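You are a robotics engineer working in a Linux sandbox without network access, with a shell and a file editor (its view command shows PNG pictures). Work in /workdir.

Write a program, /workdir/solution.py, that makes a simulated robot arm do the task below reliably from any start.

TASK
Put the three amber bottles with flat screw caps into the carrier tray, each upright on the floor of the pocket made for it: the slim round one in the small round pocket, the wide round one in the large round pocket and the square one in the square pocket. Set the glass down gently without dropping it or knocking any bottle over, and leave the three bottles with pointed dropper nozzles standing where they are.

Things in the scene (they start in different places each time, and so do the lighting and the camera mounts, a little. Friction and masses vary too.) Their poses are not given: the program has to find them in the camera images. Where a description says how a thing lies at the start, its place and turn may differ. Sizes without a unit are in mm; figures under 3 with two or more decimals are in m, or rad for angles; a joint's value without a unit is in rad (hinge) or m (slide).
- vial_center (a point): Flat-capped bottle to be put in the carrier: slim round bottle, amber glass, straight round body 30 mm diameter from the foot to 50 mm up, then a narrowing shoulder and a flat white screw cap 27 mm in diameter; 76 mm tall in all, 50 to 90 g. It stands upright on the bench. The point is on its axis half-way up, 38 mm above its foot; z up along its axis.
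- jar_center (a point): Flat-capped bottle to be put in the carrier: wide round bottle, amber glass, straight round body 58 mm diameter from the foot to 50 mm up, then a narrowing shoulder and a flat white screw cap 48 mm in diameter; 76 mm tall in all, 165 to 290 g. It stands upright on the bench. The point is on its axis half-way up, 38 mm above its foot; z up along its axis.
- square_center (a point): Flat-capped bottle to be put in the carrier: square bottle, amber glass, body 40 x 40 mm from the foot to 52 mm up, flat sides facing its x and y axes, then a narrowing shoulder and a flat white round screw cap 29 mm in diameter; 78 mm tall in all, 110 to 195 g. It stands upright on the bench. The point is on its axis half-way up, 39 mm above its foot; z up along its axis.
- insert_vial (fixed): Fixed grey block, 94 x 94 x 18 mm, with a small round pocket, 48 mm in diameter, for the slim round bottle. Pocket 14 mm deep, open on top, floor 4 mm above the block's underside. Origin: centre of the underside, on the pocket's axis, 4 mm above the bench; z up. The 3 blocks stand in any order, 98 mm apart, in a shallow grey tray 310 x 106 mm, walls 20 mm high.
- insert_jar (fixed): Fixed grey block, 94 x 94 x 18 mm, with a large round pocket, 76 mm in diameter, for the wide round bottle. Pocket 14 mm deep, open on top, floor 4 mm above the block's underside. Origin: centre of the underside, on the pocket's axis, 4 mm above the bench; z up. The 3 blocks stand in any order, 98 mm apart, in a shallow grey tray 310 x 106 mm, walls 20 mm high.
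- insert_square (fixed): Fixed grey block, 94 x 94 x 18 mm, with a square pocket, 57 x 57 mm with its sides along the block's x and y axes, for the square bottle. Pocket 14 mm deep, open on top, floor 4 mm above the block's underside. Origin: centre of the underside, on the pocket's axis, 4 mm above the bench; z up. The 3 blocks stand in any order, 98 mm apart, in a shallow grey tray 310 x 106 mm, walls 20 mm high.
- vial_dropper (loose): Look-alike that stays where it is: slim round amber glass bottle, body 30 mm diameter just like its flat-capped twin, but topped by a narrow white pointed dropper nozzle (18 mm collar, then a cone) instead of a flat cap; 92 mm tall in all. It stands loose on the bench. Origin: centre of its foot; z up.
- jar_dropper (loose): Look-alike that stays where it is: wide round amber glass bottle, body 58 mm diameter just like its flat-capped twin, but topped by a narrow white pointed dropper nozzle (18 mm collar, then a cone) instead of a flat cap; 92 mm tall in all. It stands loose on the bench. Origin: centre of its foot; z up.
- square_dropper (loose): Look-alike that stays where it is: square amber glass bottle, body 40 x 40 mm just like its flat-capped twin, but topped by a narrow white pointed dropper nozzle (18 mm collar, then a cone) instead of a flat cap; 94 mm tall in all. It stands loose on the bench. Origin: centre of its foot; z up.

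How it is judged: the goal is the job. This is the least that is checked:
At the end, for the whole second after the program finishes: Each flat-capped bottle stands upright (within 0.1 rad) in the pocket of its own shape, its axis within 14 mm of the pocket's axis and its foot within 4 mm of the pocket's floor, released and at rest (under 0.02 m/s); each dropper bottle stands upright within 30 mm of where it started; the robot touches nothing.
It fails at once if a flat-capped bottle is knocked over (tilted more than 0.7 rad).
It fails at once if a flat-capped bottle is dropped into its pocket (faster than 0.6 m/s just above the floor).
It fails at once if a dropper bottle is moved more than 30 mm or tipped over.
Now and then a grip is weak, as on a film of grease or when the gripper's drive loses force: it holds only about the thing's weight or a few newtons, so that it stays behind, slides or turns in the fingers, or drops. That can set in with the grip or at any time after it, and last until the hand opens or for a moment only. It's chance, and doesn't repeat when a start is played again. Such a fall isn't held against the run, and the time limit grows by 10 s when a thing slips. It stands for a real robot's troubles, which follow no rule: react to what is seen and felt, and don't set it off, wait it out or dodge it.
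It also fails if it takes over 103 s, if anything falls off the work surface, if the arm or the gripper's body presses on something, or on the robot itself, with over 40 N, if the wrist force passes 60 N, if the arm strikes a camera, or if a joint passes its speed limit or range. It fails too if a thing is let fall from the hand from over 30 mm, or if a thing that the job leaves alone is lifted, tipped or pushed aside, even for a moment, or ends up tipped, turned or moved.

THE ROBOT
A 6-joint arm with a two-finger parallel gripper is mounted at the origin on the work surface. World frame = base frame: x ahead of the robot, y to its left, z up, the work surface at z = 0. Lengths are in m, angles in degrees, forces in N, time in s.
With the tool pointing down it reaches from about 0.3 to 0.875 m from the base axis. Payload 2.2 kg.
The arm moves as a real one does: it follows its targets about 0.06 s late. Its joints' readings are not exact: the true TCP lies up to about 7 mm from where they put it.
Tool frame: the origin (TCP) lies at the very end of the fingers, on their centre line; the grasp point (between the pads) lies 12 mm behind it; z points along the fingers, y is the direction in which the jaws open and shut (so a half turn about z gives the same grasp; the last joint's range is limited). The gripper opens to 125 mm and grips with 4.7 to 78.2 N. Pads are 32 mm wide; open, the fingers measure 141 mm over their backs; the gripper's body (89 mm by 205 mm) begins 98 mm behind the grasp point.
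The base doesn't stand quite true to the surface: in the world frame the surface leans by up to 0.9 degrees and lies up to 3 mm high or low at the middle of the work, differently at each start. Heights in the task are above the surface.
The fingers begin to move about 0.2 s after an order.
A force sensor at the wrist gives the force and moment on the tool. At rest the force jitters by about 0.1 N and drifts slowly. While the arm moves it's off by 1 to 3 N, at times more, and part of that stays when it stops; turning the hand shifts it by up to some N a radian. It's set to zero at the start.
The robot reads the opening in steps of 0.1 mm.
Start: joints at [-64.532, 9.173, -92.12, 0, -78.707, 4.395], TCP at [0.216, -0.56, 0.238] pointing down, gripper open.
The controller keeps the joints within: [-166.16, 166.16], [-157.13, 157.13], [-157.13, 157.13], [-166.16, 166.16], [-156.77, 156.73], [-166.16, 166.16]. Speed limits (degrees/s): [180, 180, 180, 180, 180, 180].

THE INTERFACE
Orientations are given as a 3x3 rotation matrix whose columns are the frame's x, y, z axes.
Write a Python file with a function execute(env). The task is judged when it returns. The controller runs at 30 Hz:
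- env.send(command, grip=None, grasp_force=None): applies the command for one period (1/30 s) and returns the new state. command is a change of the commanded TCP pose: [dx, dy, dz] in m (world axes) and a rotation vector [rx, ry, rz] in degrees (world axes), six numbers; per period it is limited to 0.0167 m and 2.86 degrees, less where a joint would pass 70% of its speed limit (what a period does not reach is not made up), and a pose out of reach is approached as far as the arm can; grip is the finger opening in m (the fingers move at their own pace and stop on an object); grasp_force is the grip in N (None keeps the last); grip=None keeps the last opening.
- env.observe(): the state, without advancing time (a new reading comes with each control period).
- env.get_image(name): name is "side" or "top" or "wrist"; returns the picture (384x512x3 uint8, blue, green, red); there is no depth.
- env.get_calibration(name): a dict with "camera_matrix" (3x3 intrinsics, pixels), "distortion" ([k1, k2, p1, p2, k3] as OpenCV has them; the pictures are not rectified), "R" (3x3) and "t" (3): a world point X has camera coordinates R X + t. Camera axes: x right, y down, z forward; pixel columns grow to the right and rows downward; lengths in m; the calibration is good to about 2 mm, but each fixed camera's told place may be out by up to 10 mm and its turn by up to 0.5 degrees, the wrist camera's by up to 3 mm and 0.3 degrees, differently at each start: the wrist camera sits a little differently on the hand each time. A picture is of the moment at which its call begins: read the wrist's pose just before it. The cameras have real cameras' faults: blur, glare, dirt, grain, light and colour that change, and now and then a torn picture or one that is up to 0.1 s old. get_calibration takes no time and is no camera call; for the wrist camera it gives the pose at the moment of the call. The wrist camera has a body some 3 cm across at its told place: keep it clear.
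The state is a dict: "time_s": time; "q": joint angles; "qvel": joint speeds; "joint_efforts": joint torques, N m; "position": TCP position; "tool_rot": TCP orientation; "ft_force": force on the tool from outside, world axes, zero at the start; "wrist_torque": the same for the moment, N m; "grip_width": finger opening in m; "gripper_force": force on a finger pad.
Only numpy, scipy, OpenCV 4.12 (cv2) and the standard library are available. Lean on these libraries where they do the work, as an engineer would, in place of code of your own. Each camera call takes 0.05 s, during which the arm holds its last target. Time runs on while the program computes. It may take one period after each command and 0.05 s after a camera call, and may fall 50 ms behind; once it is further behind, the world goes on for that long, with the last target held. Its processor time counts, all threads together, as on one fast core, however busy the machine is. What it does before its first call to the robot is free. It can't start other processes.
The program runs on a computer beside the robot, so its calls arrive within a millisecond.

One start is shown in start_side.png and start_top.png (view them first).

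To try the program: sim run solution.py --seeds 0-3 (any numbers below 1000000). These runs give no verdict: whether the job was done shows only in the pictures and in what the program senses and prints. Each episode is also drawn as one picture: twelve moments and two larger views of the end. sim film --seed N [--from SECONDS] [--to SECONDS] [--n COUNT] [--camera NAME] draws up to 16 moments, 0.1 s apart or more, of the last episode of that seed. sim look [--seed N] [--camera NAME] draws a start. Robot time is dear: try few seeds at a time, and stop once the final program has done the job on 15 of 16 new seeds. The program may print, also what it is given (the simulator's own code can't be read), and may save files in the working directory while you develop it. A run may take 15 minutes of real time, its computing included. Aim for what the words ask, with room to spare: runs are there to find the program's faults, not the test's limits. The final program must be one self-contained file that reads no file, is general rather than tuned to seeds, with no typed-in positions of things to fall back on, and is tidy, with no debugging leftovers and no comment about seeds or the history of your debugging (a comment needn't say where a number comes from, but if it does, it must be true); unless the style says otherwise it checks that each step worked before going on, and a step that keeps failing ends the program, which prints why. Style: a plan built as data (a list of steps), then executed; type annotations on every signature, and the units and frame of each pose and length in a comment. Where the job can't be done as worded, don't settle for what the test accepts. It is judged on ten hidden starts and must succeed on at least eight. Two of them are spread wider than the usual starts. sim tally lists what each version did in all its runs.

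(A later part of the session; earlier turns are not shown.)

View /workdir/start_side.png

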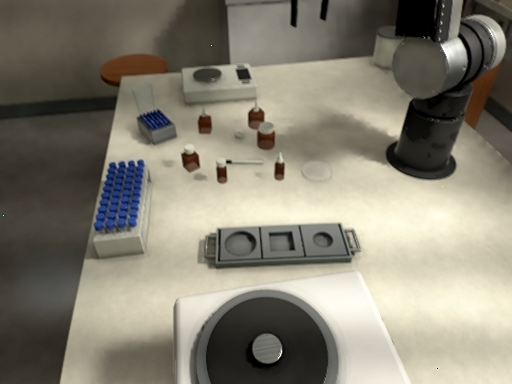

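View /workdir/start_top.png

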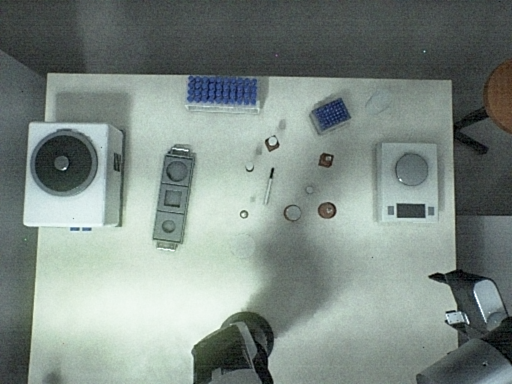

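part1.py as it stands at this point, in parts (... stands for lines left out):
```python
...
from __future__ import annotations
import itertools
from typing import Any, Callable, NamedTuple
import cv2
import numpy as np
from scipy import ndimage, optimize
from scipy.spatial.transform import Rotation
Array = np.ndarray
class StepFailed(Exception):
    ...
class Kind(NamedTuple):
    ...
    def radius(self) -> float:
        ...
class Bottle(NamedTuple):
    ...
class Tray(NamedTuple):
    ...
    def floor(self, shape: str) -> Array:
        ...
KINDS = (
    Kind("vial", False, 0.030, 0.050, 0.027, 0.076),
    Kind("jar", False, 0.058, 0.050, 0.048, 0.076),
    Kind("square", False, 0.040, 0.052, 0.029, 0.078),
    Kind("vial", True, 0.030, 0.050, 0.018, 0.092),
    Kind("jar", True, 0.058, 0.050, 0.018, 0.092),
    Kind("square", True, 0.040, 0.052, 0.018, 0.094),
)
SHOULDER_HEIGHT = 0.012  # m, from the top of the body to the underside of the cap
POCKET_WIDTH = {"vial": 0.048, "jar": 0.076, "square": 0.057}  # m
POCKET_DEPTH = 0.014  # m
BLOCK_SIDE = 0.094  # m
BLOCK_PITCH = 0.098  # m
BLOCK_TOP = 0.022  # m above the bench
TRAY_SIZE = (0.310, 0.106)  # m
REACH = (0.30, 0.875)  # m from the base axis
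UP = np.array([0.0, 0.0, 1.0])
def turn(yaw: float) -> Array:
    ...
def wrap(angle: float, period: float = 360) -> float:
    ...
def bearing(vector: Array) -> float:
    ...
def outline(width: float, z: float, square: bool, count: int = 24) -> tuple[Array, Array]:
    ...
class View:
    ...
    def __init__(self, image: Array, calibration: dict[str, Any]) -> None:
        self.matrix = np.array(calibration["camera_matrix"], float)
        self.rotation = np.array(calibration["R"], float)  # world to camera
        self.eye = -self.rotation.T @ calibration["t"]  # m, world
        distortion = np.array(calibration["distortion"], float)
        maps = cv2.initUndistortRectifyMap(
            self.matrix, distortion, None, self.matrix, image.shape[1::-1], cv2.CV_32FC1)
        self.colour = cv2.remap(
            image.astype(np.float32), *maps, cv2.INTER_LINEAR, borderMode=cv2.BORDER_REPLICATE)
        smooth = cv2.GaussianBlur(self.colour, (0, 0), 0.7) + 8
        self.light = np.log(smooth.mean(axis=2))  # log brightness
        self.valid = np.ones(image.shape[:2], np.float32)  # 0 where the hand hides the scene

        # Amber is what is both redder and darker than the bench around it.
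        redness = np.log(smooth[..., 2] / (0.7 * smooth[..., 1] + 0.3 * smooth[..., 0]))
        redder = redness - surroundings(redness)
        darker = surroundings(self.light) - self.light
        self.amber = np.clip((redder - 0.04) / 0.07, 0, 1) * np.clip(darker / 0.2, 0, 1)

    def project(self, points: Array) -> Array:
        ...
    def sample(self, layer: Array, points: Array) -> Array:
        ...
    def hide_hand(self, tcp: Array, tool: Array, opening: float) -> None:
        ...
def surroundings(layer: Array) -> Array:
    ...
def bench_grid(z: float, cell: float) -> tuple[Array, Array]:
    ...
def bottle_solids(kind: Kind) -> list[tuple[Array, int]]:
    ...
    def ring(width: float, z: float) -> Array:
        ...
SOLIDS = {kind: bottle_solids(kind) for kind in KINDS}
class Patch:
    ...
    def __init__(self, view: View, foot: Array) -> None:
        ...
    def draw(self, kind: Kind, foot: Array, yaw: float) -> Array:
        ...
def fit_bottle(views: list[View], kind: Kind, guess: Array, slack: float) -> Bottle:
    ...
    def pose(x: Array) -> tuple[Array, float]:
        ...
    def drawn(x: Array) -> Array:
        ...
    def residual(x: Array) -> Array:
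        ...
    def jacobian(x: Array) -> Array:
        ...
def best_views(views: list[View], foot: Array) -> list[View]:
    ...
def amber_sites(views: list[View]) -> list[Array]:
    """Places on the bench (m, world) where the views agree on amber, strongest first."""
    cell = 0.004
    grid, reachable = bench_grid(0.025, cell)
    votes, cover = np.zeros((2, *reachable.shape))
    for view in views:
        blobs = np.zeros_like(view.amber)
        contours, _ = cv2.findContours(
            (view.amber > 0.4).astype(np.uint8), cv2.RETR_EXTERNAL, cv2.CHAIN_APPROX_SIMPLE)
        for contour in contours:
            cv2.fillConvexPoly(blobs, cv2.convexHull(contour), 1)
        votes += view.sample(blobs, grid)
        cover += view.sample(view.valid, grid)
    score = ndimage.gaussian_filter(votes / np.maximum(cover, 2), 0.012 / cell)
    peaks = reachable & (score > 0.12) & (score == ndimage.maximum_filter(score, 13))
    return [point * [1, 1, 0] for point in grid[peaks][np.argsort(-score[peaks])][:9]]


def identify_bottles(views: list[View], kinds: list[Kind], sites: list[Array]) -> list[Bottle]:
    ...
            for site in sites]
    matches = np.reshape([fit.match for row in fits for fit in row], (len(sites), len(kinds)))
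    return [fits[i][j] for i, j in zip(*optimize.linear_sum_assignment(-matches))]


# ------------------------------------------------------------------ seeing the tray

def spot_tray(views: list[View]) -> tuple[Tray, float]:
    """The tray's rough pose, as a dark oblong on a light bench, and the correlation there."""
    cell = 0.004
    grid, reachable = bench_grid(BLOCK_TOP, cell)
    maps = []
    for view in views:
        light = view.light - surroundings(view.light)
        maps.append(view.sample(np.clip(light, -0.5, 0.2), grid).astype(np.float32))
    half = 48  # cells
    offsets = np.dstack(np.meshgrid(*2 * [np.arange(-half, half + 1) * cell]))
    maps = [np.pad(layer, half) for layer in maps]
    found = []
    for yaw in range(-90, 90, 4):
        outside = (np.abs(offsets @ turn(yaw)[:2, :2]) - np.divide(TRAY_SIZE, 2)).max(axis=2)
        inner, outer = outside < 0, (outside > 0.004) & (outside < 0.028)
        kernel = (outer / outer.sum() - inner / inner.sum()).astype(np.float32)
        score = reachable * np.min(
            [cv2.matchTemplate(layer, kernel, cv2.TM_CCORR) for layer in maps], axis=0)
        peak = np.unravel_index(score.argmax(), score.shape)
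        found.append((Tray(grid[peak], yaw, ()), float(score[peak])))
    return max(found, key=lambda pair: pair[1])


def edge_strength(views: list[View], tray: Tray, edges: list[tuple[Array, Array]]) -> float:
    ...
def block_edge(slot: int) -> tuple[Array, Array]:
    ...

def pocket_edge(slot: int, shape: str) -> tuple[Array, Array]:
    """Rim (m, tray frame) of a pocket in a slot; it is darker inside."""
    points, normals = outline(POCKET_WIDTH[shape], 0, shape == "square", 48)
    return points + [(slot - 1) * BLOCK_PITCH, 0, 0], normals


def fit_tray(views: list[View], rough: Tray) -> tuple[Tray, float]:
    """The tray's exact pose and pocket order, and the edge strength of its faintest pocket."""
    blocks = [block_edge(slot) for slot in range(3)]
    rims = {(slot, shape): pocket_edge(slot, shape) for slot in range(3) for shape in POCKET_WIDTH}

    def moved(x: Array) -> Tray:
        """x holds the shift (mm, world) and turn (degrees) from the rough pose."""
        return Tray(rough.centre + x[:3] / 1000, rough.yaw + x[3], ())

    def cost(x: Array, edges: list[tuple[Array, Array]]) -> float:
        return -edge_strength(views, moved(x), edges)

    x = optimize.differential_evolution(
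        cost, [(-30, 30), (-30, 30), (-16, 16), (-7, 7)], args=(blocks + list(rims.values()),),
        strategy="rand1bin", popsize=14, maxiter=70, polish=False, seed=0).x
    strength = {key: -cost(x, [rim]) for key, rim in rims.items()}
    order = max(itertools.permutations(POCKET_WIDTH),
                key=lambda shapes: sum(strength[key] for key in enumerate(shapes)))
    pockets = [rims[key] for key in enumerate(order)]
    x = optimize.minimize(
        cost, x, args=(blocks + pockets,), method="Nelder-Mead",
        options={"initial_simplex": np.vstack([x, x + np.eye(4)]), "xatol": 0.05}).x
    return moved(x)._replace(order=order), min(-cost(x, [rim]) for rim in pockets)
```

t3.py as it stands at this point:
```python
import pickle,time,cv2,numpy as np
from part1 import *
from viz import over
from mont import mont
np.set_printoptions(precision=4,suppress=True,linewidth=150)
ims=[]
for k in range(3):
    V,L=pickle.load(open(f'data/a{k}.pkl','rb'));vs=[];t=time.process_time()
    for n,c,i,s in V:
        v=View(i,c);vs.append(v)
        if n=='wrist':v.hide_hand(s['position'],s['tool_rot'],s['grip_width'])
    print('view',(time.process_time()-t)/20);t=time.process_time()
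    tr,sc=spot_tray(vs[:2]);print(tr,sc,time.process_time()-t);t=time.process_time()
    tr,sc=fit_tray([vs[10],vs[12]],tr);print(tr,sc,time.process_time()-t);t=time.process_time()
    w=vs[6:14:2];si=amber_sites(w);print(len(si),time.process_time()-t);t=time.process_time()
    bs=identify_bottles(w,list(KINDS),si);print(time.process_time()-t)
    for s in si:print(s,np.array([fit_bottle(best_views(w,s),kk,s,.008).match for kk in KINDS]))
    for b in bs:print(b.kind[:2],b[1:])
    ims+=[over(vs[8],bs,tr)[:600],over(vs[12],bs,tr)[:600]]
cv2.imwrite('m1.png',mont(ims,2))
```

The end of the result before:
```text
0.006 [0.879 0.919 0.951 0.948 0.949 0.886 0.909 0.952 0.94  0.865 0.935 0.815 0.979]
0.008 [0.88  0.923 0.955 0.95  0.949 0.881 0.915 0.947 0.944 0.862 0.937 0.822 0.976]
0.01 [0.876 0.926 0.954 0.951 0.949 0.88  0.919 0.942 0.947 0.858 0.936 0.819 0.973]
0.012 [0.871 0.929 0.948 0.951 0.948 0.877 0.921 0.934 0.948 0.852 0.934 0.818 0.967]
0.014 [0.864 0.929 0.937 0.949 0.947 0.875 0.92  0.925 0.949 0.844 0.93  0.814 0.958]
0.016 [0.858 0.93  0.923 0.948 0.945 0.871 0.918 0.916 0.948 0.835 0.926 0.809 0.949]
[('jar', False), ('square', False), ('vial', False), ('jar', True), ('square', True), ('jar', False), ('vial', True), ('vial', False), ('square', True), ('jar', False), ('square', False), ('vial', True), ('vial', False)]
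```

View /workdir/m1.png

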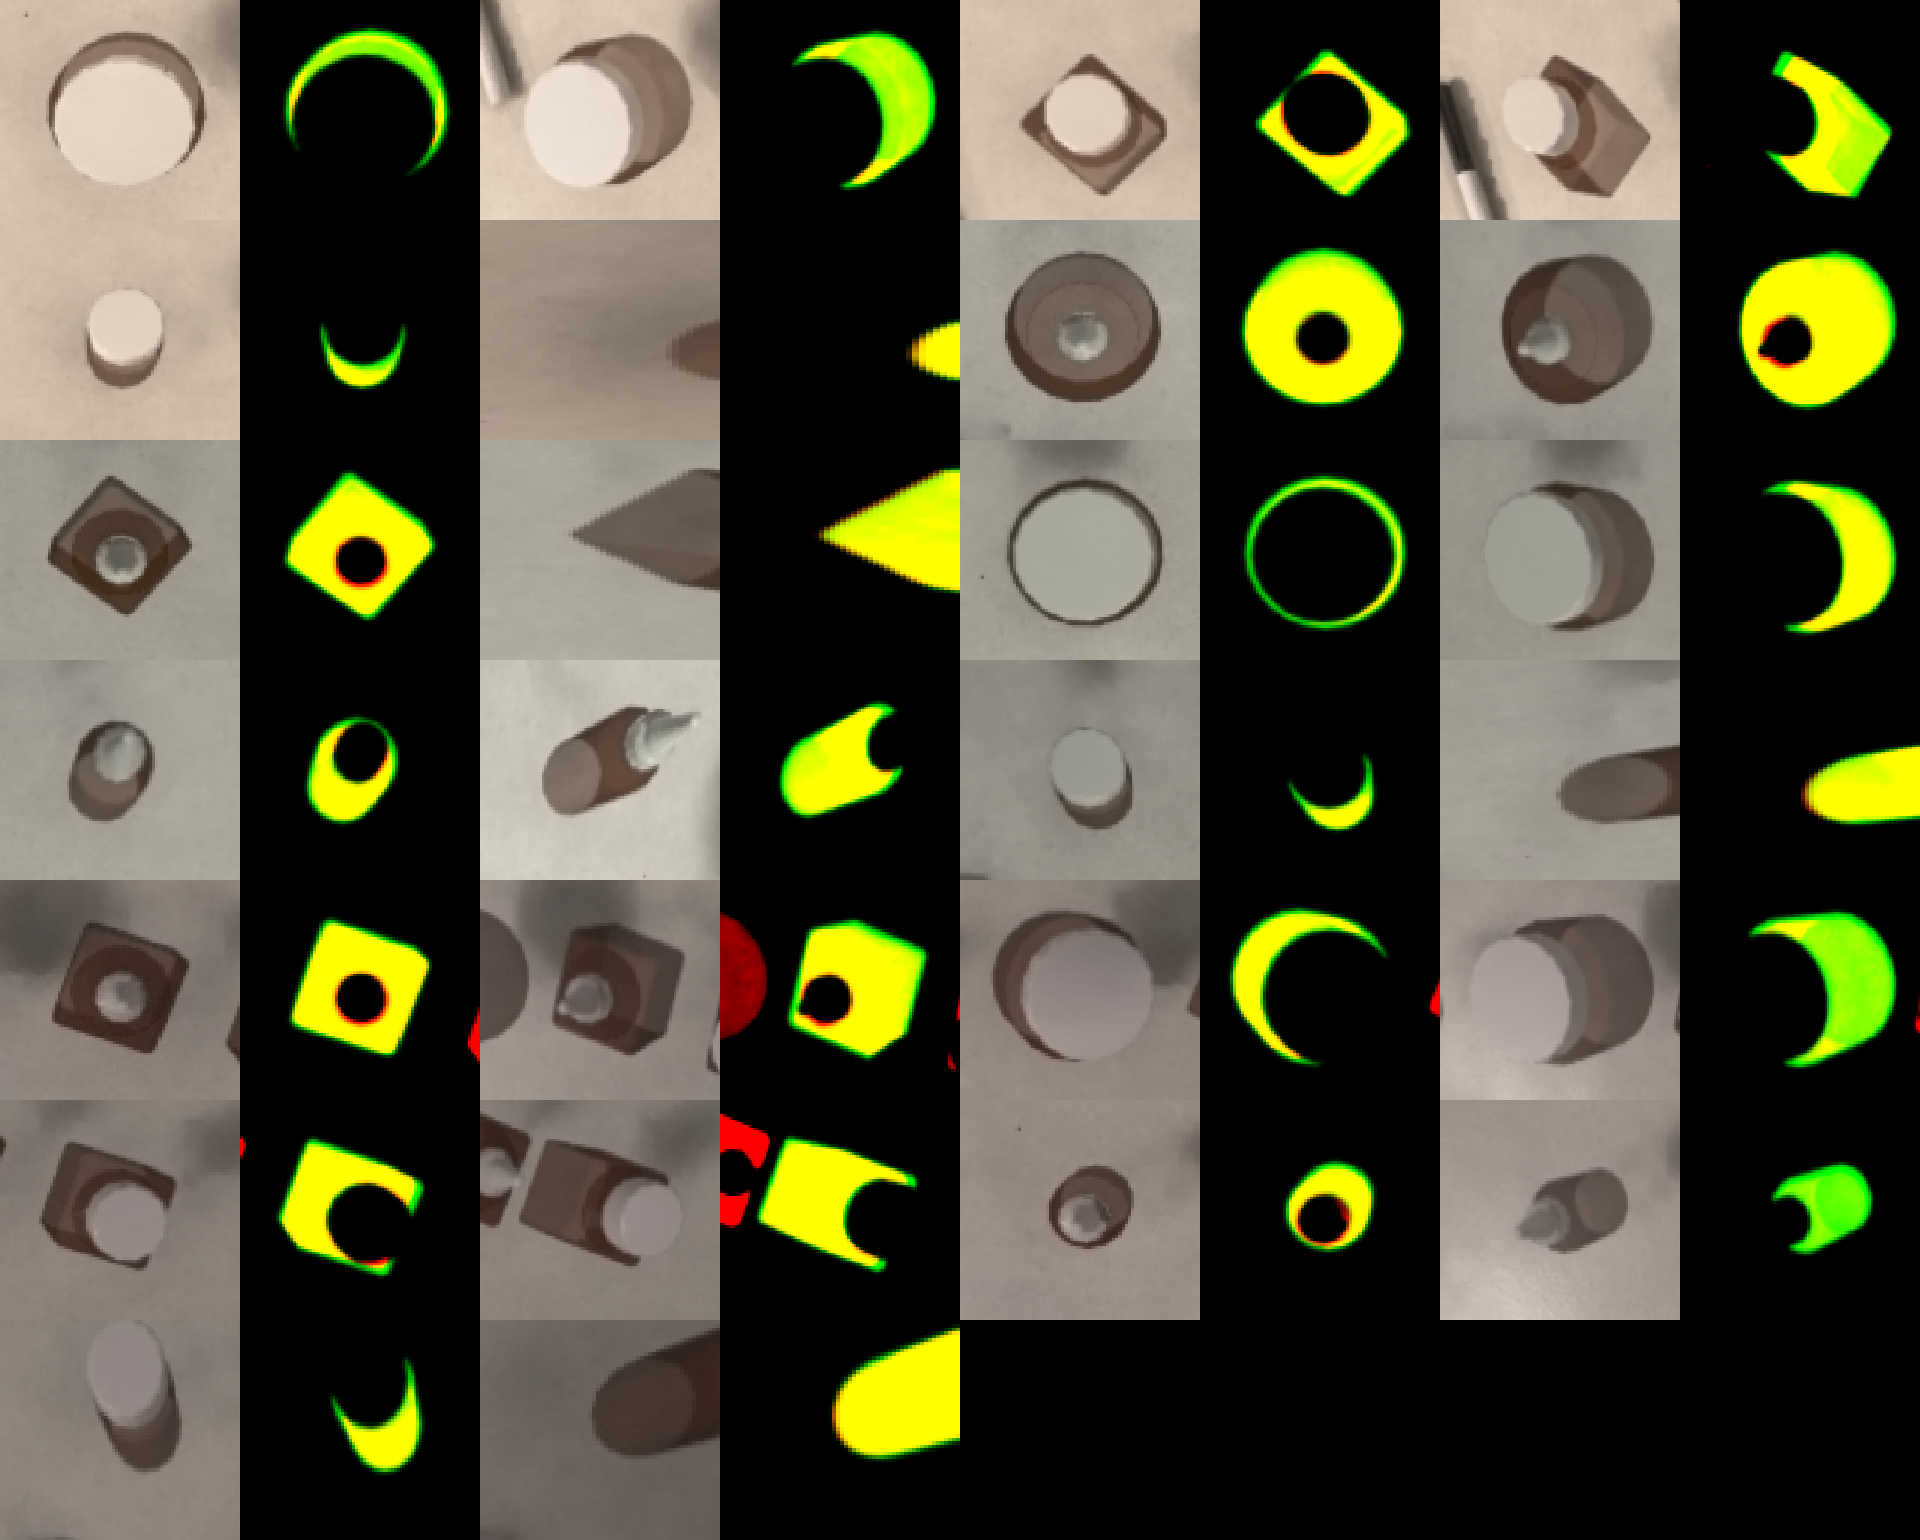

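```bash
cd /workdir; python3 - <<'E'
s=open('part1.py').read()
s=s.replace("np.clip((redder - 0.04) / 0.07, 0, 1) * np.clip(darker / 0.2, 0, 1)","np.clip((redder - 0.02) / 0.045, 0, 1) * np.clip(darker / 0.3, 0, 1)\n        self.blue = redder < -0.2")
s=s.replace("SHOULDER_HEIGHT = 0.012","SHOULDER_HEIGHT = 0.010")
s=s.replace("""        self.blue = redder < -0.2
""","")
s=s.replace("""        light = view.light - surroundings(view.light)
        maps.append(view.sample(np.clip(light, -0.5, 0.2), grid).astype(np.float32))
""","""        smooth = cv2.GaussianBlur(view.colour, (0, 0), 1.5) + 8
        blueness = np.log(smooth[..., 0] / smooth[..., 1])
        grey = blueness - surroundings(blueness) < 0.2
        light = np.clip(view.light - surroundings(view.light), -0.4, 0.1)
        maps.append(view.sample(np.where(grey, light, 0.1), grid).astype(np.float32))
""").replace("as a dark oblong on a light bench, and the correlation there","as a dark grey oblong on a light bench, and its contrast")
a=s.index("def fit_tray")
s=s[:a]+'''def search_edges(views: list[View], rough: Tray, edges: list[tuple[Array, Array]]) -> Tray:
    """Try every pose near the rough one for the best match of the edges (m, tray frame)."""
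    cell, play = 0.0015, 26  # m, cells
    half = np.ceil(np.divide(TRAY_SIZE, 2 * cell)).astype(int)
    kernel = np.zeros(2 * half + 1, np.float32)
    for (points, normals), sign in itertools.product(edges, (1, -1)):
        cells = np.rint(points[:, :2] / cell + sign * normals[:, :2]).astype(int) + half
        np.add.at(kernel, tuple(cells.T), sign)
    x, y = np.meshgrid(*[np.arange(-n, n + 1) * cell for n in half + play], indexing="ij")
    plane = np.dstack([x, y, np.zeros_like(x)])  # m, tray frame
    details = [view.valid * np.tanh((view.light - cv2.blur(view.light, (7, 7))) / 0.1)
               for view in views]
    found = []
    for yaw, rise in itertools.product(rough.yaw + np.arange(-9, 10), np.arange(-4, 5) * 0.004):
        grid = rough.centre + rise * UP + plane @ turn(yaw).T
        layer = sum(cv2.remap(detail, view.project(grid).astype(np.float32), None, cv2.INTER_LINEAR)
                    for view, detail in zip(views, details))
        _, score, _, peak = cv2.minMaxLoc(cv2.matchTemplate(layer, kernel, cv2.TM_CCORR))
        found.append((score, Tray(grid[tuple(half + peak[::-1])].copy(), yaw, ())))
    return max(found, key=lambda pair: pair[0])[1]


def fit_tray(views: list[View], rough: Tray) -> tuple[Tray, float]:
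    """The tray's exact pose and pocket order, and the edge strength of its faintest pocket."""
    blocks = [block_edge(slot) for slot in range(3)]
    rims = {(slot, shape): pocket_edge(slot, shape) for slot in range(3) for shape in POCKET_WIDTH}
    near = search_edges(views, rough, blocks + list(rims.values()))

    def moved(x: Array) -> Tray:
        """x holds a shift (mm, world) and a turn (degrees)."""
        return Tray(near.centre + x[:3] / 1000, near.yaw + x[3], ())

    def cost(x: Array, edges: list[tuple[Array, Array]]) -> float:
        return -edge_strength(views, moved(x), edges)

    strength = {key: edge_strength(views, near, [rim]) for key, rim in rims.items()}
    order = max(itertools.permutations(POCKET_WIDTH),
                key=lambda shapes: sum(strength[key] for key in enumerate(shapes)))
    pockets = [rims[key] for key in enumerate(order)]
    x = optimize.minimize(
        cost, np.zeros(4), args=(blocks + pockets,), method="Nelder-Mead",
        options={"initial_simplex": np.eye(5, 4), "xatol": 0.05}).x
    return moved(x)._replace(order=order), min(-cost(x, [rim]) for rim in pockets)
'''
open('part1.py','w').write(s)
E
OMP_NUM_THREADS=1 OPENBLAS_NUM_THREADS=1 python3 t3.py
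```

```text
view 0.0182071633
Tray(centre=array([0.54 , 0.3  , 0.022]), yaw=2, order=()) 0.28182822465896606 0.144913689
Tray(centre=array([0.5112, 0.3019, 0.0262]), yaw=np.float64(7.180031030657853), order=('jar', 'vial', 'square')) 0.68654716 0.505945675
6 0.028051730000000052
2.86292141
[ 0.472 -0.092  0.   ] [0.6893 0.9524 0.7783 0.6856 0.592  0.6635]
[ 0.576 -0.076  0.   ] [0.6494 0.6801 0.951  0.6723 0.6751 0.8574]
[ 0.584 -0.26   0.   ] [0.976  0.4285 0.5543 0.8264 0.2914 0.4396]
[0.628 0.04  0.   ] [0.9309 0.3076 0.9854 0.945  0.9039 0.9873]
[ 0.632 -0.132  0.   ] [0.9857 0.108  0.9003 0.9857 0.8711 0.9547]
[0.424 0.228 0.   ] [0.1016 0.0678 0.0654 0.1016 0.0698 0.0733]
('jar', False) (array([ 0.468 , -0.0946,  0.005 ]), 0.0, 0.9524220824241638)
('square', False) (array([ 0.5751, -0.0759,  0.0032]), 47.12781476060256, 0.9510443806648254)
('vial', False) (array([ 0.5898, -0.2623,  0.0001]), 0.0, 0.9760181307792664)
('square', True) (array([0.6475, 0.0408, 0.0051]), 46.271619756181906, 0.9872975945472717)
('vial', True) (array([ 0.6458, -0.1318,  0.003 ]), 0.0, 0.9857293963432312)
('jar', True) (array([ 0.4232,  0.23  , -0.0033]), 0.0, 0.06980103999376297)
view 0.012744265900000018
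Tray(centre=array([0.544, 0.316, 0.022]), yaw=2, order=()) 0.38197997212409973 0.1500360159999996
Tray(centre=array([0.5318, 0.3203, 0.0199]), yaw=np.float64(5.262305431654987), order=('vial', 'square', 'jar')) 0.7761946 0.49616273
7 0.027086289999999735
3.335672691000001
[0.472 0.04  0.   ] [0.5323 0.7506 0.745  0.5952 0.9602 0.8319]
[ 0.516 -0.096  0.   ] [0.6772 0.9374 0.7023 0.6602 0.5498 0.6044]
[ 0.456 -0.268  0.   ] [0.6265 0.6971 0.8592 0.6863 0.7726 0.9657]
[0.596 0.004 0.   ] [0.8711 0.4374 0.6413 0.9387 0.4154 0.5816]
[ 0.584 -0.232  0.   ] [0.9745 0.4407 0.6018 0.8465 0.3405 0.4869]
[ 0.628 -0.104  0.   ] [0.8872 0.3896 0.986  0.9189 0.9048 0.9862]
[ 0.472 -0.188  0.   ] [0.4172 0.1464 0.2218 0.4201 0.1457 0.2243]
('jar', True) (array([ 0.4748,  0.0416, -0.0003]), 0.0, 0.9601672291755676)
('jar', False) (array([ 0.5151, -0.098 ,  0.002 ]), 0.0, 0.9374205470085144)
('square', True) (array([ 0.4564, -0.2692,  0.0018]), 51.024061018448265, 0.9656967520713806)
('vial', True) (array([0.5954, 0.004 , 0.0007]), 0.0, 0.9387389421463013)
('vial', False) (array([ 0.5874, -0.2382,  0.0009]), 0.0, 0.9744939804077148)
('square', False) (array([ 0.647 , -0.1064, -0.0005]), 38.37144339847528, 0.9859760403633118)
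view 0.013387763900000049
Tray(centre=array([0.552, 0.248, 0.022]), yaw=6, order=()) 0.22586482763290405 0.14783295600000024
Tray(centre=array([0.5586, 0.2384, 0.0174]), yaw=np.float64(-3.848901874454219), order=('square', 'vial', 'jar')) 0.69134575 0.48874332900000006
6 0.02804092100000055
3.3215378889999982
[ 0.484 -0.04   0.   ] [0.6878 0.9592 0.7498 0.6337 0.608  0.6519]
[ 0.476 -0.124  0.   ] [0.5656 0.6753 0.8273 0.6509 0.7497 0.9538]
[ 0.46  -0.192  0.   ] [0.6668 0.7395 0.9482 0.7052 0.6783 0.8576]
[0.472 0.068 0.   ] [0.8709 0.2616 0.5834 0.929  0.3784 0.5418]
[0.624 0.024 0.   ] [0.7817 0.6254 0.9273 0.8449 0.9868 0.9352]
[ 0.612 -0.224  0.   ] [0.9867 0.5779 0.6738 0.8963 0.4772 0.5784]
('jar', False) (array([ 0.4808, -0.0388,  0.0029]), 0.0, 0.9591525793075562)
('square', True) (array([ 0.4784, -0.1223, -0.0008]), -19.333729890449362, 0.9538379907608032)
('square', False) (array([ 0.4615, -0.1913,  0.0023]), -18.153955716503933, 0.948229968547821)
('vial', True) (array([0.4718, 0.0661, 0.0007]), 0.0, 0.9289579391479492)
('jar', True) (array([0.6463, 0.0251, 0.0002]), 0.0, 0.9867714047431946)
('vial', False) (array([ 0.6169, -0.2284,  0.0016]), 0.0, 0.9866697192192078)
```

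```bash
cd /workdir; python3 - <<'E'
s=open('part1.py').read()
s=s.replace("""        score = reachable * np.min(
            [cv2.matchTemplate(layer, kernel, cv2.TM_CCORR) for layer in maps], axis=0)
""","""        above, aside = (cv2.matchTemplate(layer, kernel, cv2.TM_CCORR).clip(0) for layer in maps)
        score = reachable * np.sqrt(above * ndimage.maximum_filter(aside, 15))
""").replace("def spot_tray(views: list[View])","def spot_tray(top: View, side: View)").replace("""    maps = []
    for view in views:""","""    maps = []
    for view in (top, side):""").replace("range(-90, 90, 4)","range(-90, 90, 3)")
open('part1.py','w').write(s)
E
sed -i 's/spot_tray(vs\[:2\])/spot_tray(vs[1],vs[0])/' t3.py; python3 t3.py | grep Tray
cat > part2.py <<'E'


# ------------------------------------------------------------------ the arm

RATE = 30  # control periods per s
TRAVEL_SPEED = 0.26  # m/s, mean, with the hand empty
CARRY_SPEED = 0.16  # m/s, mean, with a bottle
NEAR_SPEED = 0.10  # m/s, mean, up and down among the bottles
TOUCH_SPEED = 0.018  # m/s, when feeling for the floor
TURN_SPEED = 52.0  # degrees/s, mean
WRIST_RANGE = 150.0  # degrees, of the hand's yaw from the arm's bearing
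GRIP_FORCE = 30.0  # N
TOUCH_FORCE = 3.0  # N: a bottle has been set down
BUMP_FORCE = 12.0  # N: the hand has run into something


def pointing_down(yaw: float) -> Array:
    """Tool orientation (world) with the fingers down and tool x at a yaw (degrees)."""
    return turn(yaw) @ np.diag([1.0, -1.0, -1.0])


class Arm:
    """Smooth, force-watched motions of the downward-pointing hand."""

    def __init__(self, env: Any) -> None:
        self.env = env

    def read(self, key: str) -> Any:
        return self.env.observe()[key]

    @property
    def tcp(self) -> Array:
        """m, world."""
        return np.array(self.read("position"))

    @property
    def yaw(self) -> float:
        """Degrees, world; not wrapped, so that it tells how far the wrist is wound."""
        joints = self.read("q")
        wound = joints[0] - joints[5]
        return wound + wrap(bearing(self.read("tool_rot")[:, 0]) - wound)

    def pause(self, seconds: float) -> None:
        for _ in range(round(seconds * RATE)):
            self.env.send(np.zeros(6))

    def look(self, camera: str = "wrist") -> View:
        """The median of three pictures, which is rid of a torn one and of some grain."""
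        state, calibration = self.env.observe(), self.env.get_calibration(camera)
        view = View(np.median([self.env.get_image(camera) for _ in range(3)], axis=0), calibration)
        if camera == "wrist":
            view.hide_hand(state["position"], state["tool_rot"], state["grip_width"])
        return view

    def order_fingers(self, opening: float) -> None:
        """Start the fingers towards an opening (m)."""
        self.env.send(np.zeros(6), opening, GRIP_FORCE)

    def ease_fingers(self, opening: float) -> None:
        """Bring the fingers slowly to an opening (m), or onto whatever stops them."""
        start = self.read("grip_width")
        for width in np.linspace(start, opening, 2 + int(abs(opening - start) / 0.002)):
            self.order_fingers(width)
        self.pause(0.4)

    def move(self, goal: Array, yaw: float, speed: float = TRAVEL_SPEED,
             bend: Array | None = None, watch: Callable[[], None] | None = None) -> None:
        """Take the TCP to goal (m, world) and the hand to yaw (degrees) at a mean speed (m/s).

        bend (m, world) shifts the middle of the path; watch is called every period.
        """
        for _ in range(3):
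            self.glide(goal, yaw, speed, np.zeros(3) if bend is None else bend, watch)
            if np.linalg.norm(goal - self.tcp) < 0.0015 and abs(yaw - self.yaw) < 1:
                return
            bend = None
        raise StepFailed(f"the hand does not get to {np.round(goal, 3)}")

    def glide(self, goal: Array, yaw: float, speed: float, bend: Array,
              watch: Callable[[], None] | None) -> None:
        """One stroke of move(), with the same arguments."""
        shift, spin = goal - self.tcp, yaw - self.yaw
        lean = Rotation.from_matrix(pointing_down(self.yaw) @ self.read("tool_rot").T)
        length = np.hypot(np.linalg.norm(shift), 2 * np.linalg.norm(bend))
        seconds = max(length / speed, 1.8 * np.sqrt(length), abs(spin) / TURN_SPEED, 0.15)
        share = (1 - np.cos(np.linspace(0, np.pi, int(seconds * RATE) + 2)))[:, None] / 2
        places = share * shift + 4 * share * (1 - share) * bend
        turns = (Rotation.from_rotvec(share * spin * UP, degrees=True)
                 * Rotation.from_rotvec(share * lean.as_rotvec()))
        commands = np.hstack([np.diff(places, axis=0),
                              (turns[1:] * turns[:-1].inv()).as_rotvec(degrees=True)])
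        calm = np.array(self.read("ft_force"))
        for command in commands:
            if np.linalg.norm(self.env.send(command)["ft_force"] - calm) > BUMP_FORCE:
                raise StepFailed("the hand ran into something")
            if watch:
                watch()
        self.pause(0.27)

    def go_to_height(self, z: float, speed: float = NEAR_SPEED,
                     watch: Callable[[], None] | None = None) -> None:
        """Take the TCP straight up or down to z (m, world) at a mean speed (m/s)."""
        self.move(at_height(self.tcp, z), self.yaw, speed, watch=watch)

    def touch_down(self, lowest: float) -> bool:
        """Creep down until something pushes back (True) or the TCP is at lowest (m, world z)."""
        forces = [self.read("ft_force")[2]]
        while self.tcp[2] > lowest:
            forces.append(self.env.send([0, 0, -TOUCH_SPEED / RATE, 0, 0, 0])["ft_force"][2])
            if forces[-1] - np.median(forces) > TOUCH_FORCE:
                return True
        return False


def at_height(point: Array, z: float) -> Array:
    """The point (m, world) moved to height z (m, world)."""
    return np.array([point[0], point[1], z])


# ------------------------------------------------------------------ choosing grasps and routes

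GRASP_HEIGHT = 0.026  # m, fingertips above the foot: on the body, yet clear of the pocket's rim
FINGER_GAP = 0.009  # m, between each open finger and the bottle
HOVER_HEIGHT = 0.140  # m, world z of the TCP at which even a held bottle clears the others
SURVEY_HEIGHT = 0.30  # m, world z of the TCP
# Bearing (degrees) and distance (m) of the TCP from the base: a zigzag over the bench ahead.
SURVEY_STOPS = ((-46, 0.46), (-32, 0.63), (-20, 0.46), (-11, 0.63), (4, 0.46), (10, 0.63))


def finger_clearance(bottle: Bottle, yaw: float, others: list[Bottle]) -> float:
    """Least gap (m) from the other bottles to the open fingers at a hand yaw (degrees)."""
    half = np.array([0.016, 0.006])  # m, tool x and y: half a finger's section
    middle = bottle.kind.width / 2 + FINGER_GAP + half[1]
    gaps = []
    for other in others:
        x, y, _ = np.abs((other.foot - bottle.foot) @ turn(yaw))
        gaps.append(np.linalg.norm((np.abs([x, y - middle]) - half).clip(0)) - other.kind.radius)
    return min(gaps)


def grasp_yaw(bottle: Bottle, others: list[Bottle], preferred: float) -> float:
    """Hand yaw (degrees, world) with room for the fingers, as near to preferred as that allows."""
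    options = (bottle.yaw + np.arange(-360, 361, 90) if bottle.kind.shape == "square"
               else preferred + np.arange(-180, 181, 5))
    options = options[np.abs(options - bearing(bottle.foot)) < WRIST_RANGE]
    yaw = max(options, key=lambda option: min(finger_clearance(bottle, option, others), 0.020)
              - 4e-5 * abs(option - preferred))
    if finger_clearance(bottle, yaw, others) < 0.002:
        raise StepFailed("no room for the fingers beside the bottle")
    return float(yaw)


def placing_yaw(tray: Tray) -> float:
    """Hand yaw (degrees, world) that keeps the gripper's long body over the tray."""
    ahead = bearing(tray.centre)
    return ahead + wrap(tray.yaw + 90 - ahead, 180)


def detour(start: Array, goal: Array, others: list[Bottle]) -> Array:
    """Bend (m, world) of a path between two points (m, world) that avoids overflying bottles."""
    share = np.linspace(0, 1, 40)[:, None]
    across = turn(bearing(goal - start))[:, 1]

    def cost(offset: float) -> float:
        path = (start + share * (goal - start) + 4 * share * (1 - share) * offset * across)[:, :2]
        gaps = np.array([np.linalg.norm(path - other.foot[:2], axis=1) - other.kind.radius
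                         for other in others])
        distance = np.linalg.norm(path, axis=1)
        astray = np.abs(distance - distance.clip(REACH[0] + 0.06, REACH[1] - 0.15))
        return (0.055 - gaps).clip(0).sum() + astray.sum() + 0.4 * abs(offset)

    return min(np.linspace(-0.14, 0.14, 29), key=cost) * across


# ------------------------------------------------------------------ the steps

MIN_MATCH = 0.7  # of a bottle's model with the pictures
MIN_EDGE = 0.15  # edge strength of a pocket's rim


class Job:
    """What is known of the scene, and the steps that act on it."""

    def __init__(self, env: Any) -> None:
        self.arm = Arm(env)
        self.tray: Tray | None = None
        self.bottles: dict[Kind, Bottle] = {}  # where each last stood
        self.gripping = False
        self.hang = np.zeros(3)  # m, tool frame: the held bottle's foot, as the camera has it

    def others(self, kind: Kind) -> list[Bottle]:
        return [bottle for bottle in self.bottles.values() if bottle.kind != kind]

    def find_tray(self) -> None:
        self.tray, contrast = spot_tray(self.arm.look("top"), self.arm.look("side"))
        if contrast < 0.08:
            raise StepFailed("the fixed cameras show no tray")

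    def survey(self) -> None:
        self.arm.order_fingers(0.004)  # together, the fingers hide least
        views = []
        for direction, distance in SURVEY_STOPS:
            self.arm.move(turn(direction) @ [distance, 0, SURVEY_HEIGHT], direction)
            views.append(self.arm.look())
        found = identify_bottles(views, list(KINDS), amber_sites(views))
        found = [bottle for bottle in found if bottle.match > MIN_MATCH]
        if len(found) < len(KINDS):
            raise StepFailed(f"only {len(found)} of the {len(KINDS)} bottles are recognised")
        self.bottles = {bottle.kind: bottle for bottle in found}

    def measure_tray(self) -> None:
        yaw = placing_yaw(self.tray)
        stops = [at_height(self.tray.centre + turn(yaw) @ [-0.04, side, 0], HOVER_HEIGHT + 0.01)
                 for side in (-0.07, 0.07)]
        views = []
        for stop in sorted(stops, key=lambda point: np.linalg.norm(point - self.arm.tcp)):
            self.arm.move(stop, yaw)
            views.append(self.arm.look())
        self.tray, strength = fit_tray(views, self.tray)
        if strength < MIN_EDGE:
            raise StepFailed("the pockets are not recognised")

    def sight(self, kind: Kind) -> None:
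        """Measure a bottle from two near places, with the hand already turned for the grasp."""
        bottle = self.bottles[kind]
        yaw = grasp_yaw(bottle, self.others(kind), placing_yaw(self.tray))
        above = at_height(bottle.foot, HOVER_HEIGHT)
        side = np.copysign(0.08, (self.arm.tcp - above) @ turn(yaw)[:, 1])
        self.arm.order_fingers(kind.width + 2 * FINGER_GAP)
        views = []
        for stop in (above + turn(yaw) @ [-0.02, side, 0], above):
            self.arm.move(stop, yaw)
            views.append(self.arm.look())
        seen = fit_bottle(views, kind, bottle.foot, 0.008)
        twin = next(other for other in KINDS if other.shape == kind.shape and other != kind)
        if seen.match < max(MIN_MATCH, fit_bottle(views, twin, bottle.foot, 0.008).match):
            raise StepFailed("the bottle is not where it was seen")
        self.bottles[kind] = seen

    def see_held(self, kind: Kind) -> tuple[Array, Bottle]:
        """The held bottle's foot (m, tool frame) and its fit."""
        tcp, tool = self.arm.tcp, self.arm.read("tool_rot")
        seen = fit_bottle([self.arm.look()], kind, tcp + tool @ self.hang, 0.008)
        return (seen.foot - tcp) @ tool, seen

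    def grasp(self, kind: Kind) -> None:
        bottle, yaw = self.bottles[kind], self.arm.yaw
        if kind.shape == "square":
            yaw += wrap(bottle.yaw - yaw, 90)
        self.hang = np.array([0, self.hang[1], GRASP_HEIGHT])
        goal = bottle.foot - pointing_down(yaw) @ self.hang
        self.arm.move(at_height(goal, HOVER_HEIGHT - 0.025), yaw)
        self.arm.move(goal, yaw, NEAR_SPEED)
        self.arm.ease_fingers(kind.width - 0.008)
        self.arm.order_fingers(0.0)
        self.arm.pause(0.25)
        if abs(self.arm.read("grip_width") - kind.width) > 0.004:
            raise StepFailed("the fingers did not close on the bottle's body")
        self.gripping = True
        self.hang, _ = self.see_held(kind)

    def check_held(self) -> None:
        if self.arm.read("grip_width") < 0.010:
            raise StepFailed("the bottle slipped out of the fingers")

    def lift(self, kind: Kind) -> None:
        self.arm.go_to_height(self.arm.tcp[2] + 0.014, watch=self.check_held)
        hang, _ = self.see_held(kind)
        if np.linalg.norm(hang - self.hang) > 0.006:
            raise StepFailed("the bottle did not come up with the hand")
        self.arm.go_to_height(HOVER_HEIGHT, watch=self.check_held)

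    def carry(self, kind: Kind) -> None:
        yaw = placing_yaw(self.tray)
        goal = at_height(self.tray.floor(kind.shape) - pointing_down(yaw) @ self.hang, HOVER_HEIGHT)
        bend = detour(self.arm.tcp, goal, self.others(kind))
        self.arm.move(goal, yaw, CARRY_SPEED, bend, self.check_held)
        self.see_held(kind)

    def lower(self, kind: Kind) -> None:
        yaw = placing_yaw(self.tray)
        seated = self.tray.floor(kind.shape) - pointing_down(yaw) @ [*self.hang[:2], GRASP_HEIGHT]
        self.arm.move(seated + (POCKET_DEPTH + 0.010) * UP, yaw, NEAR_SPEED, watch=self.check_held)
        self.see_held(kind)
        touched = self.arm.touch_down(seated[2] - 0.008)
        print("touch", touched, self.arm.tcp[2] - seated[2])
        if self.arm.tcp[2] - seated[2] > 0.009:
            raise StepFailed("the bottle met the pocket's rim")

    def release(self, kind: Kind) -> None:
        self.arm.ease_fingers(kind.width + 2 * FINGER_GAP)
        self.gripping = False
        self.arm.go_to_height(HOVER_HEIGHT, CARRY_SPEED)

    def verify(self, kind: Kind) -> None:
        floor = self.tray.floor(kind.shape)
        seen = fit_bottle([self.arm.look()], kind, floor, 0.002)
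        print("verify", seen.foot - floor, wrap(seen.yaw - self.tray.yaw, 90))
        self.bottles[kind] = seen


def execute(env: Any) -> None:
    cv2.setNumThreads(1)
    job = Job(env)
    job.find_tray(); job.survey(); job.measure_tray()
    for kind in (KINDS[1], KINDS[0], KINDS[2]):
        for a in ("sight", "grasp", "lift", "carry", "lower", "release", "verify"):
            getattr(job, a)(kind)
E
cat > devtail.py <<'E'


# ---- development logging
import pickle as _p, time as _t, os as _o
np.set_printoptions(precision=4,suppress=True,linewidth=170)
_G={}
class _Env:
    def __init__(s,e):s.e=e;s.L=[]
    def send(s,*a,**k):
        r=s.e.send(*a,**k);s.L.append((_G.get('step'),r));return r
    def __getattr__(s,n):return getattr(s.e,n)
def _fmt(r):
    if isinstance(r,Bottle):return f"<{r.kind.shape}{'D' if r.kind.dropper else ''} "+" ".join(_fmt(x) for x in r[1:])+">"
    if isinstance(r,(list,tuple)):return "("+", ".join(_fmt(x) for x in r)+")"
    if isinstance(r,(float,np.floating)):return f"{r:.3f}"
    return str(r)
def _spy(name):
    f=globals()[name]
    def g(*a,**k):
        _G['d']=_G.get('d',0)+1
        try:r=f(*a,**k)
        finally:_G['d']-=1
        if not _G['d']:_log('     ',name,_fmt(r))
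        return r
    globals()[name]=g
def _log(*a):_G['txt'].append(" ".join(map(str,a)))
_print=print
def print(*a):_log('PRINT',*a);_print(*a)
for _n in ('spot_tray','fit_tray','identify_bottles','fit_bottle','grasp_yaw','detour'):_spy(_n)
def _step(n):
    f=getattr(Job,n)
    def g(s,*a,**k):
        if n!='see_held':
            _G['step']=n+' '+(a[0].shape if a and isinstance(a[0],Kind) else '');_log(f"{s.arm.read('time_s'):.1f}",_G['step'],'w %.4f'%s.arm.read('grip_width'))
        r=f(s,*a,**k)
        if n=='see_held':_log('      hang',_fmt(r))
        return r
    g.__name__=n;setattr(Job,n,g)
for _n in list(vars(Job)):
    if _n[0]!='_' and callable(getattr(Job,_n)) and _n not in('others','check_held','check_width'):_step(_n)
_vi=View.__init__
def _v(s,i,c):
    _G['V'].append((_G.get('step'),c,i.astype(np.uint8),_G['env'].observe()));_vi(s,i,c)
View.__init__=_v
_ex=execute
def execute(env):
    e=_Env(env);_G.update(env=e,V=[],txt=[]);tag='%x'%(int.from_bytes(_o.urandom(3),'big'));_print('TAG',tag)
    try:_ex(e)
    finally:
        _p.dump((_G['V'],e.L),open(f'data/{tag}.pkl','wb'));open(f'data/{tag}.txt','w').write("\n".join(_G['txt'])+"\n")
E
cat > go.py <<'E'
import subprocess,sys,re,os
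src=open('part1.py').read()+open('part2.py').read();open('solution.py','w').write(src);open('dev.py','w').write(src+open('devtail.py').read())
o=subprocess.run(['sim','run','dev.py','--seeds',sys.argv[1]],capture_output=True,text=True);print(o.stdout,o.stderr)
for l in o.stdout.splitlines():
    m=re.match(r'seed (\d+):',l)
    if m:s=m[1]
    m=re.search(r'TAG (\w+)',l)
    if m:
        for e in('pkl','txt'):
            if os.path.exists(f'data/{m[1]}.{e}'):os.rename(f'data/{m[1]}.{e}',f'data/s{s}.{e}')
E
time python3 go.py 0-1; cat data/s0.txt data/s1.txt
```

```text
Tray(centre=array([0.532, 0.296, 0.022]), yaw=3, order=()) 0.32152822613716125 0.20453178699999985
Tray(centre=array([0.5112, 0.3019, 0.0262]), yaw=np.float64(7.1779836342996655), order=('jar', 'vial', 'square')) 0.68616 0.46199991800000006
Tray(centre=array([0.544, 0.316, 0.022]), yaw=3, order=()) 0.39079350233078003 0.20222291700000028
Tray(centre=array([0.5318, 0.3203, 0.0199]), yaw=np.float64(5.262305431654987), order=('vial', 'square', 'jar')) 0.7761946 0.4704077600000005
Tray(centre=array([0.572, 0.236, 0.022]), yaw=-3, order=()) 0.32878634333610535 0.23253611799999874
Tray(centre=array([0.5586, 0.2384, 0.0174]), yaw=np.float64(-3.853103046428097), order=('square', 'vial', 'jar')) 0.69182175 0.5062278450000051
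seed 0: stopped at 42.22 s: the program stopped with an error, or used up its computing time (42.22 s, 3.35 s of it while the program computed)
  peaks (forces smoothed over 0.04 s; joint_speed as a share of its limit): {'wrist_N': 10.18, 'joint_speed': 0.38}
  printed:
    Traceback (most recent call last):
      File "/workdir/dev.py", line 734, in execute
        try:_ex(e)
            ~~~^^^
      File "/workdir/dev.py", line 686, in execute
        getattr(job, a)(kind)
        ~~~~~~~~~~~~~~~^^^^^^
      File "/workdir/dev.py", line 721, in g
        r=f(s,*a,**k)
      File "/workdir/dev.py", line 645, in lift
        self.arm.go_to_height(self.arm.tcp[2] + 0.014, watch=self.check_held)
        ~~~~~~~~~~~~~~~~~~~~~^^^^^^^^^^^^^^^^^^^^^^^^^^^^^^^^^^^^^^^^^^^^^^^^
      File "/workdir/dev.py", line 481, in go_to_height
        self.move(at_height(self.tcp, z), self.yaw, speed, watch=watch)
        ~~~~~~~~~^^^^^^^^^^^^^^^^^^^^^^^^^^^^^^^^^^^^^^^^^^^^^^^^^^^^^^
      File "/workdir/dev.py", line 455, in move
        raise StepFailed(f"the hand does not get to {np.round(goal, 3)}")
    program.StepFailed: the hand does not get to [ 0.589 -0.263  0.042]
    TAG 45d04f
    touch True 0.004571067569939302
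    verify [-0.0001  0.0015  0.002 ] -7.408387138157906
seed 1: stopped at 27.30 s: the program stopped with an error, or used up its computing time (27.3 s, 4.25 s of it while the program computed)
  peaks (forces smoothed over 0.04 s; joint_speed as a share of its limit): {'wrist_N': 5.19, 'joint_speed': 0.42}
  printed:
    Traceback (most recent call last):
      File "/workdir/dev.py", line 734, in execute
        try:_ex(e)
            ~~~^^^
      File "/workdir/dev.py", line 686, in execute
        getattr(job, a)(kind)
        ~~~~~~~~~~~~~~~^^^^^^
      File "/workdir/dev.py", line 721, in g
        r=f(s,*a,**k)
      File "/workdir/dev.py", line 645, in lift
        self.arm.go_to_height(self.arm.tcp[2] + 0.014, watch=self.check_held)
        ~~~~~~~~~~~~~~~~~~~~~^^^^^^^^^^^^^^^^^^^^^^^^^^^^^^^^^^^^^^^^^^^^^^^^
      File "/workdir/dev.py", line 481, in go_to_height
        self.move(at_height(self.tcp, z), self.yaw, speed, watch=watch)
        ~~~~~~~~~^^^^^^^^^^^^^^^^^^^^^^^^^^^^^^^^^^^^^^^^^^^^^^^^^^^^^^
      File "/workdir/dev.py", line 455, in move
        raise StepFailed(f"the hand does not get to {np.round(goal, 3)}")
    program.StepFailed: the hand does not get to [ 0.654 -0.279  0.039]
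    TAG d0788d
seed 0 drawn, picture: /workdir/pics/film_6_0.png
seed 1 drawn, picture: /workdir/pics/film_6_1.png
2 run
 
0.0 find_tray  w 0.1250
      spot_tray (([0.532 0.296 0.022], 3, ()), 0.322)
0.6 survey  w 0.1250
      identify_bottles (<jarD [ 0.7267 -0.3783 -0.0044] 0.000 0.976>, <squareD [0.6476 0.0403 0.0004] 48.963 0.957>, <square [ 0.5752 -0.0758  0.0039] 45.932 0.943>, <jar [ 0.4676 -0.0932  0.0073] 0.000 0.934>, <vialD [ 0.6456 -0.1324  0.0031] 0.000 0.931>, <vial [ 0.5895 -0.2624  0.001 ] 0.000 0.939>)
12.8 measure_tray  w 0.0040
      fit_tray (([0.5142 0.3018 0.0226], 7.408, (jar, vial, square)), 0.835)
16.4 sight jar w 0.0040
      grasp_yaw 97.408
      fit_bottle <jar [ 0.4694 -0.0945  0.0018] 0.000 0.974>
      fit_bottle <jarD [ 0.4692 -0.0949 -0.0167] 0.000 0.536>
19.3 grasp jar w 0.0760
      fit_bottle <jar [ 0.4711 -0.0938  0.0018] 0.000 0.989>
      hang ([0.0007 0.0019 0.0262], <jar [ 0.4711 -0.0938  0.0018] 0.000 0.989>)
22.8 lift jar w 0.0571
      fit_bottle <jar [ 0.4718 -0.0938  0.0162] 0.000 0.990>
      hang ([0.0007 0.0019 0.0265], <jar [ 0.4718 -0.0938  0.0162] 0.000 0.990>)
24.7 carry jar w 0.0571
      detour [-0. -0.  0.]
      fit_bottle <jar [0.4166 0.2893 0.1138] 0.000 0.977>
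      hang ([0.0013 0.0017 0.0258], <jar [0.4166 0.2893 0.1138] 0.000 0.977>)
27.6 lower jar w 0.0571
      fit_bottle <jar [0.4168 0.2896 0.0319] 0.000 0.973>
      hang ([0.0012 0.0016 0.0265], <jar [0.4168 0.2896 0.0319] 0.000 0.973>)
PRINT touch True 0.004571067569939302
30.0 release jar w 0.0571
31.7 verify jar w 0.0760
      fit_bottle <jar [0.4169 0.2906 0.0106] 0.000 0.944>
PRINT verify [-0.0001  0.0015  0.002 ] -7.408387138157906
31.9 sight vial w 0.0760
      grasp_yaw 97.408
      fit_bottle <vial [ 0.5904 -0.2625  0.0012] 0.000 0.969>
      fit_bottle <vialD [ 0.5903 -0.2622 -0.0124] 0.000 0.871>
36.5 grasp vial w 0.0480
      fit_bottle <vial [ 0.5908 -0.263   0.0022] 0.000 0.980>
      hang ([-0.0005  0.0018  0.0256], <vial [ 0.5908 -0.263   0.0022] 0.000 0.980>)
40.9 lift vial w 0.0292
0.0 find_tray  w 0.1250
      spot_tray (([0.544 0.188 0.022], 0, ()), 0.376)
0.5 survey  w 0.1250
      identify_bottles (<jarD [ 0.497  -0.1121 -0.0001] 0.000 0.965>, <square [ 0.4281 -0.3015  0.0039] -19.990 0.943>, <squareD [0.4471 0.061  0.0076] 4.213 0.879>, <jar [ 0.6555 -0.2754  0.0007] 0.000 0.955>, <vialD [ 0.5975 -0.1126  0.0015] 0.000 0.933>, <vial [ 0.6642 -0.0441  0.0016] 0.000 0.934>)
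13.8 measure_tray  w 0.0040
      fit_tray (([0.5362 0.1841 0.0168], 1.562, (square, jar, vial)), 0.855)
17.4 sight jar w 0.0040
      grasp_yaw 91.562
      fit_bottle <jar [ 0.6536 -0.2785 -0.0019] 0.000 0.971>
      fit_bottle <jarD [ 0.6534 -0.2783 -0.0155] 0.000 0.594>
21.5 grasp jar w 0.0760
      fit_bottle <jar [ 0.6527 -0.2796 -0.0042] 0.000 0.988>
      hang ([-0.0011 -0.0012  0.0289], <jar [ 0.6527 -0.2796 -0.0042] 0.000 0.988>)
25.9 lift jar w 0.0572

real	0m35.238s
user	0m0.042s
sys	0m0.012s
```

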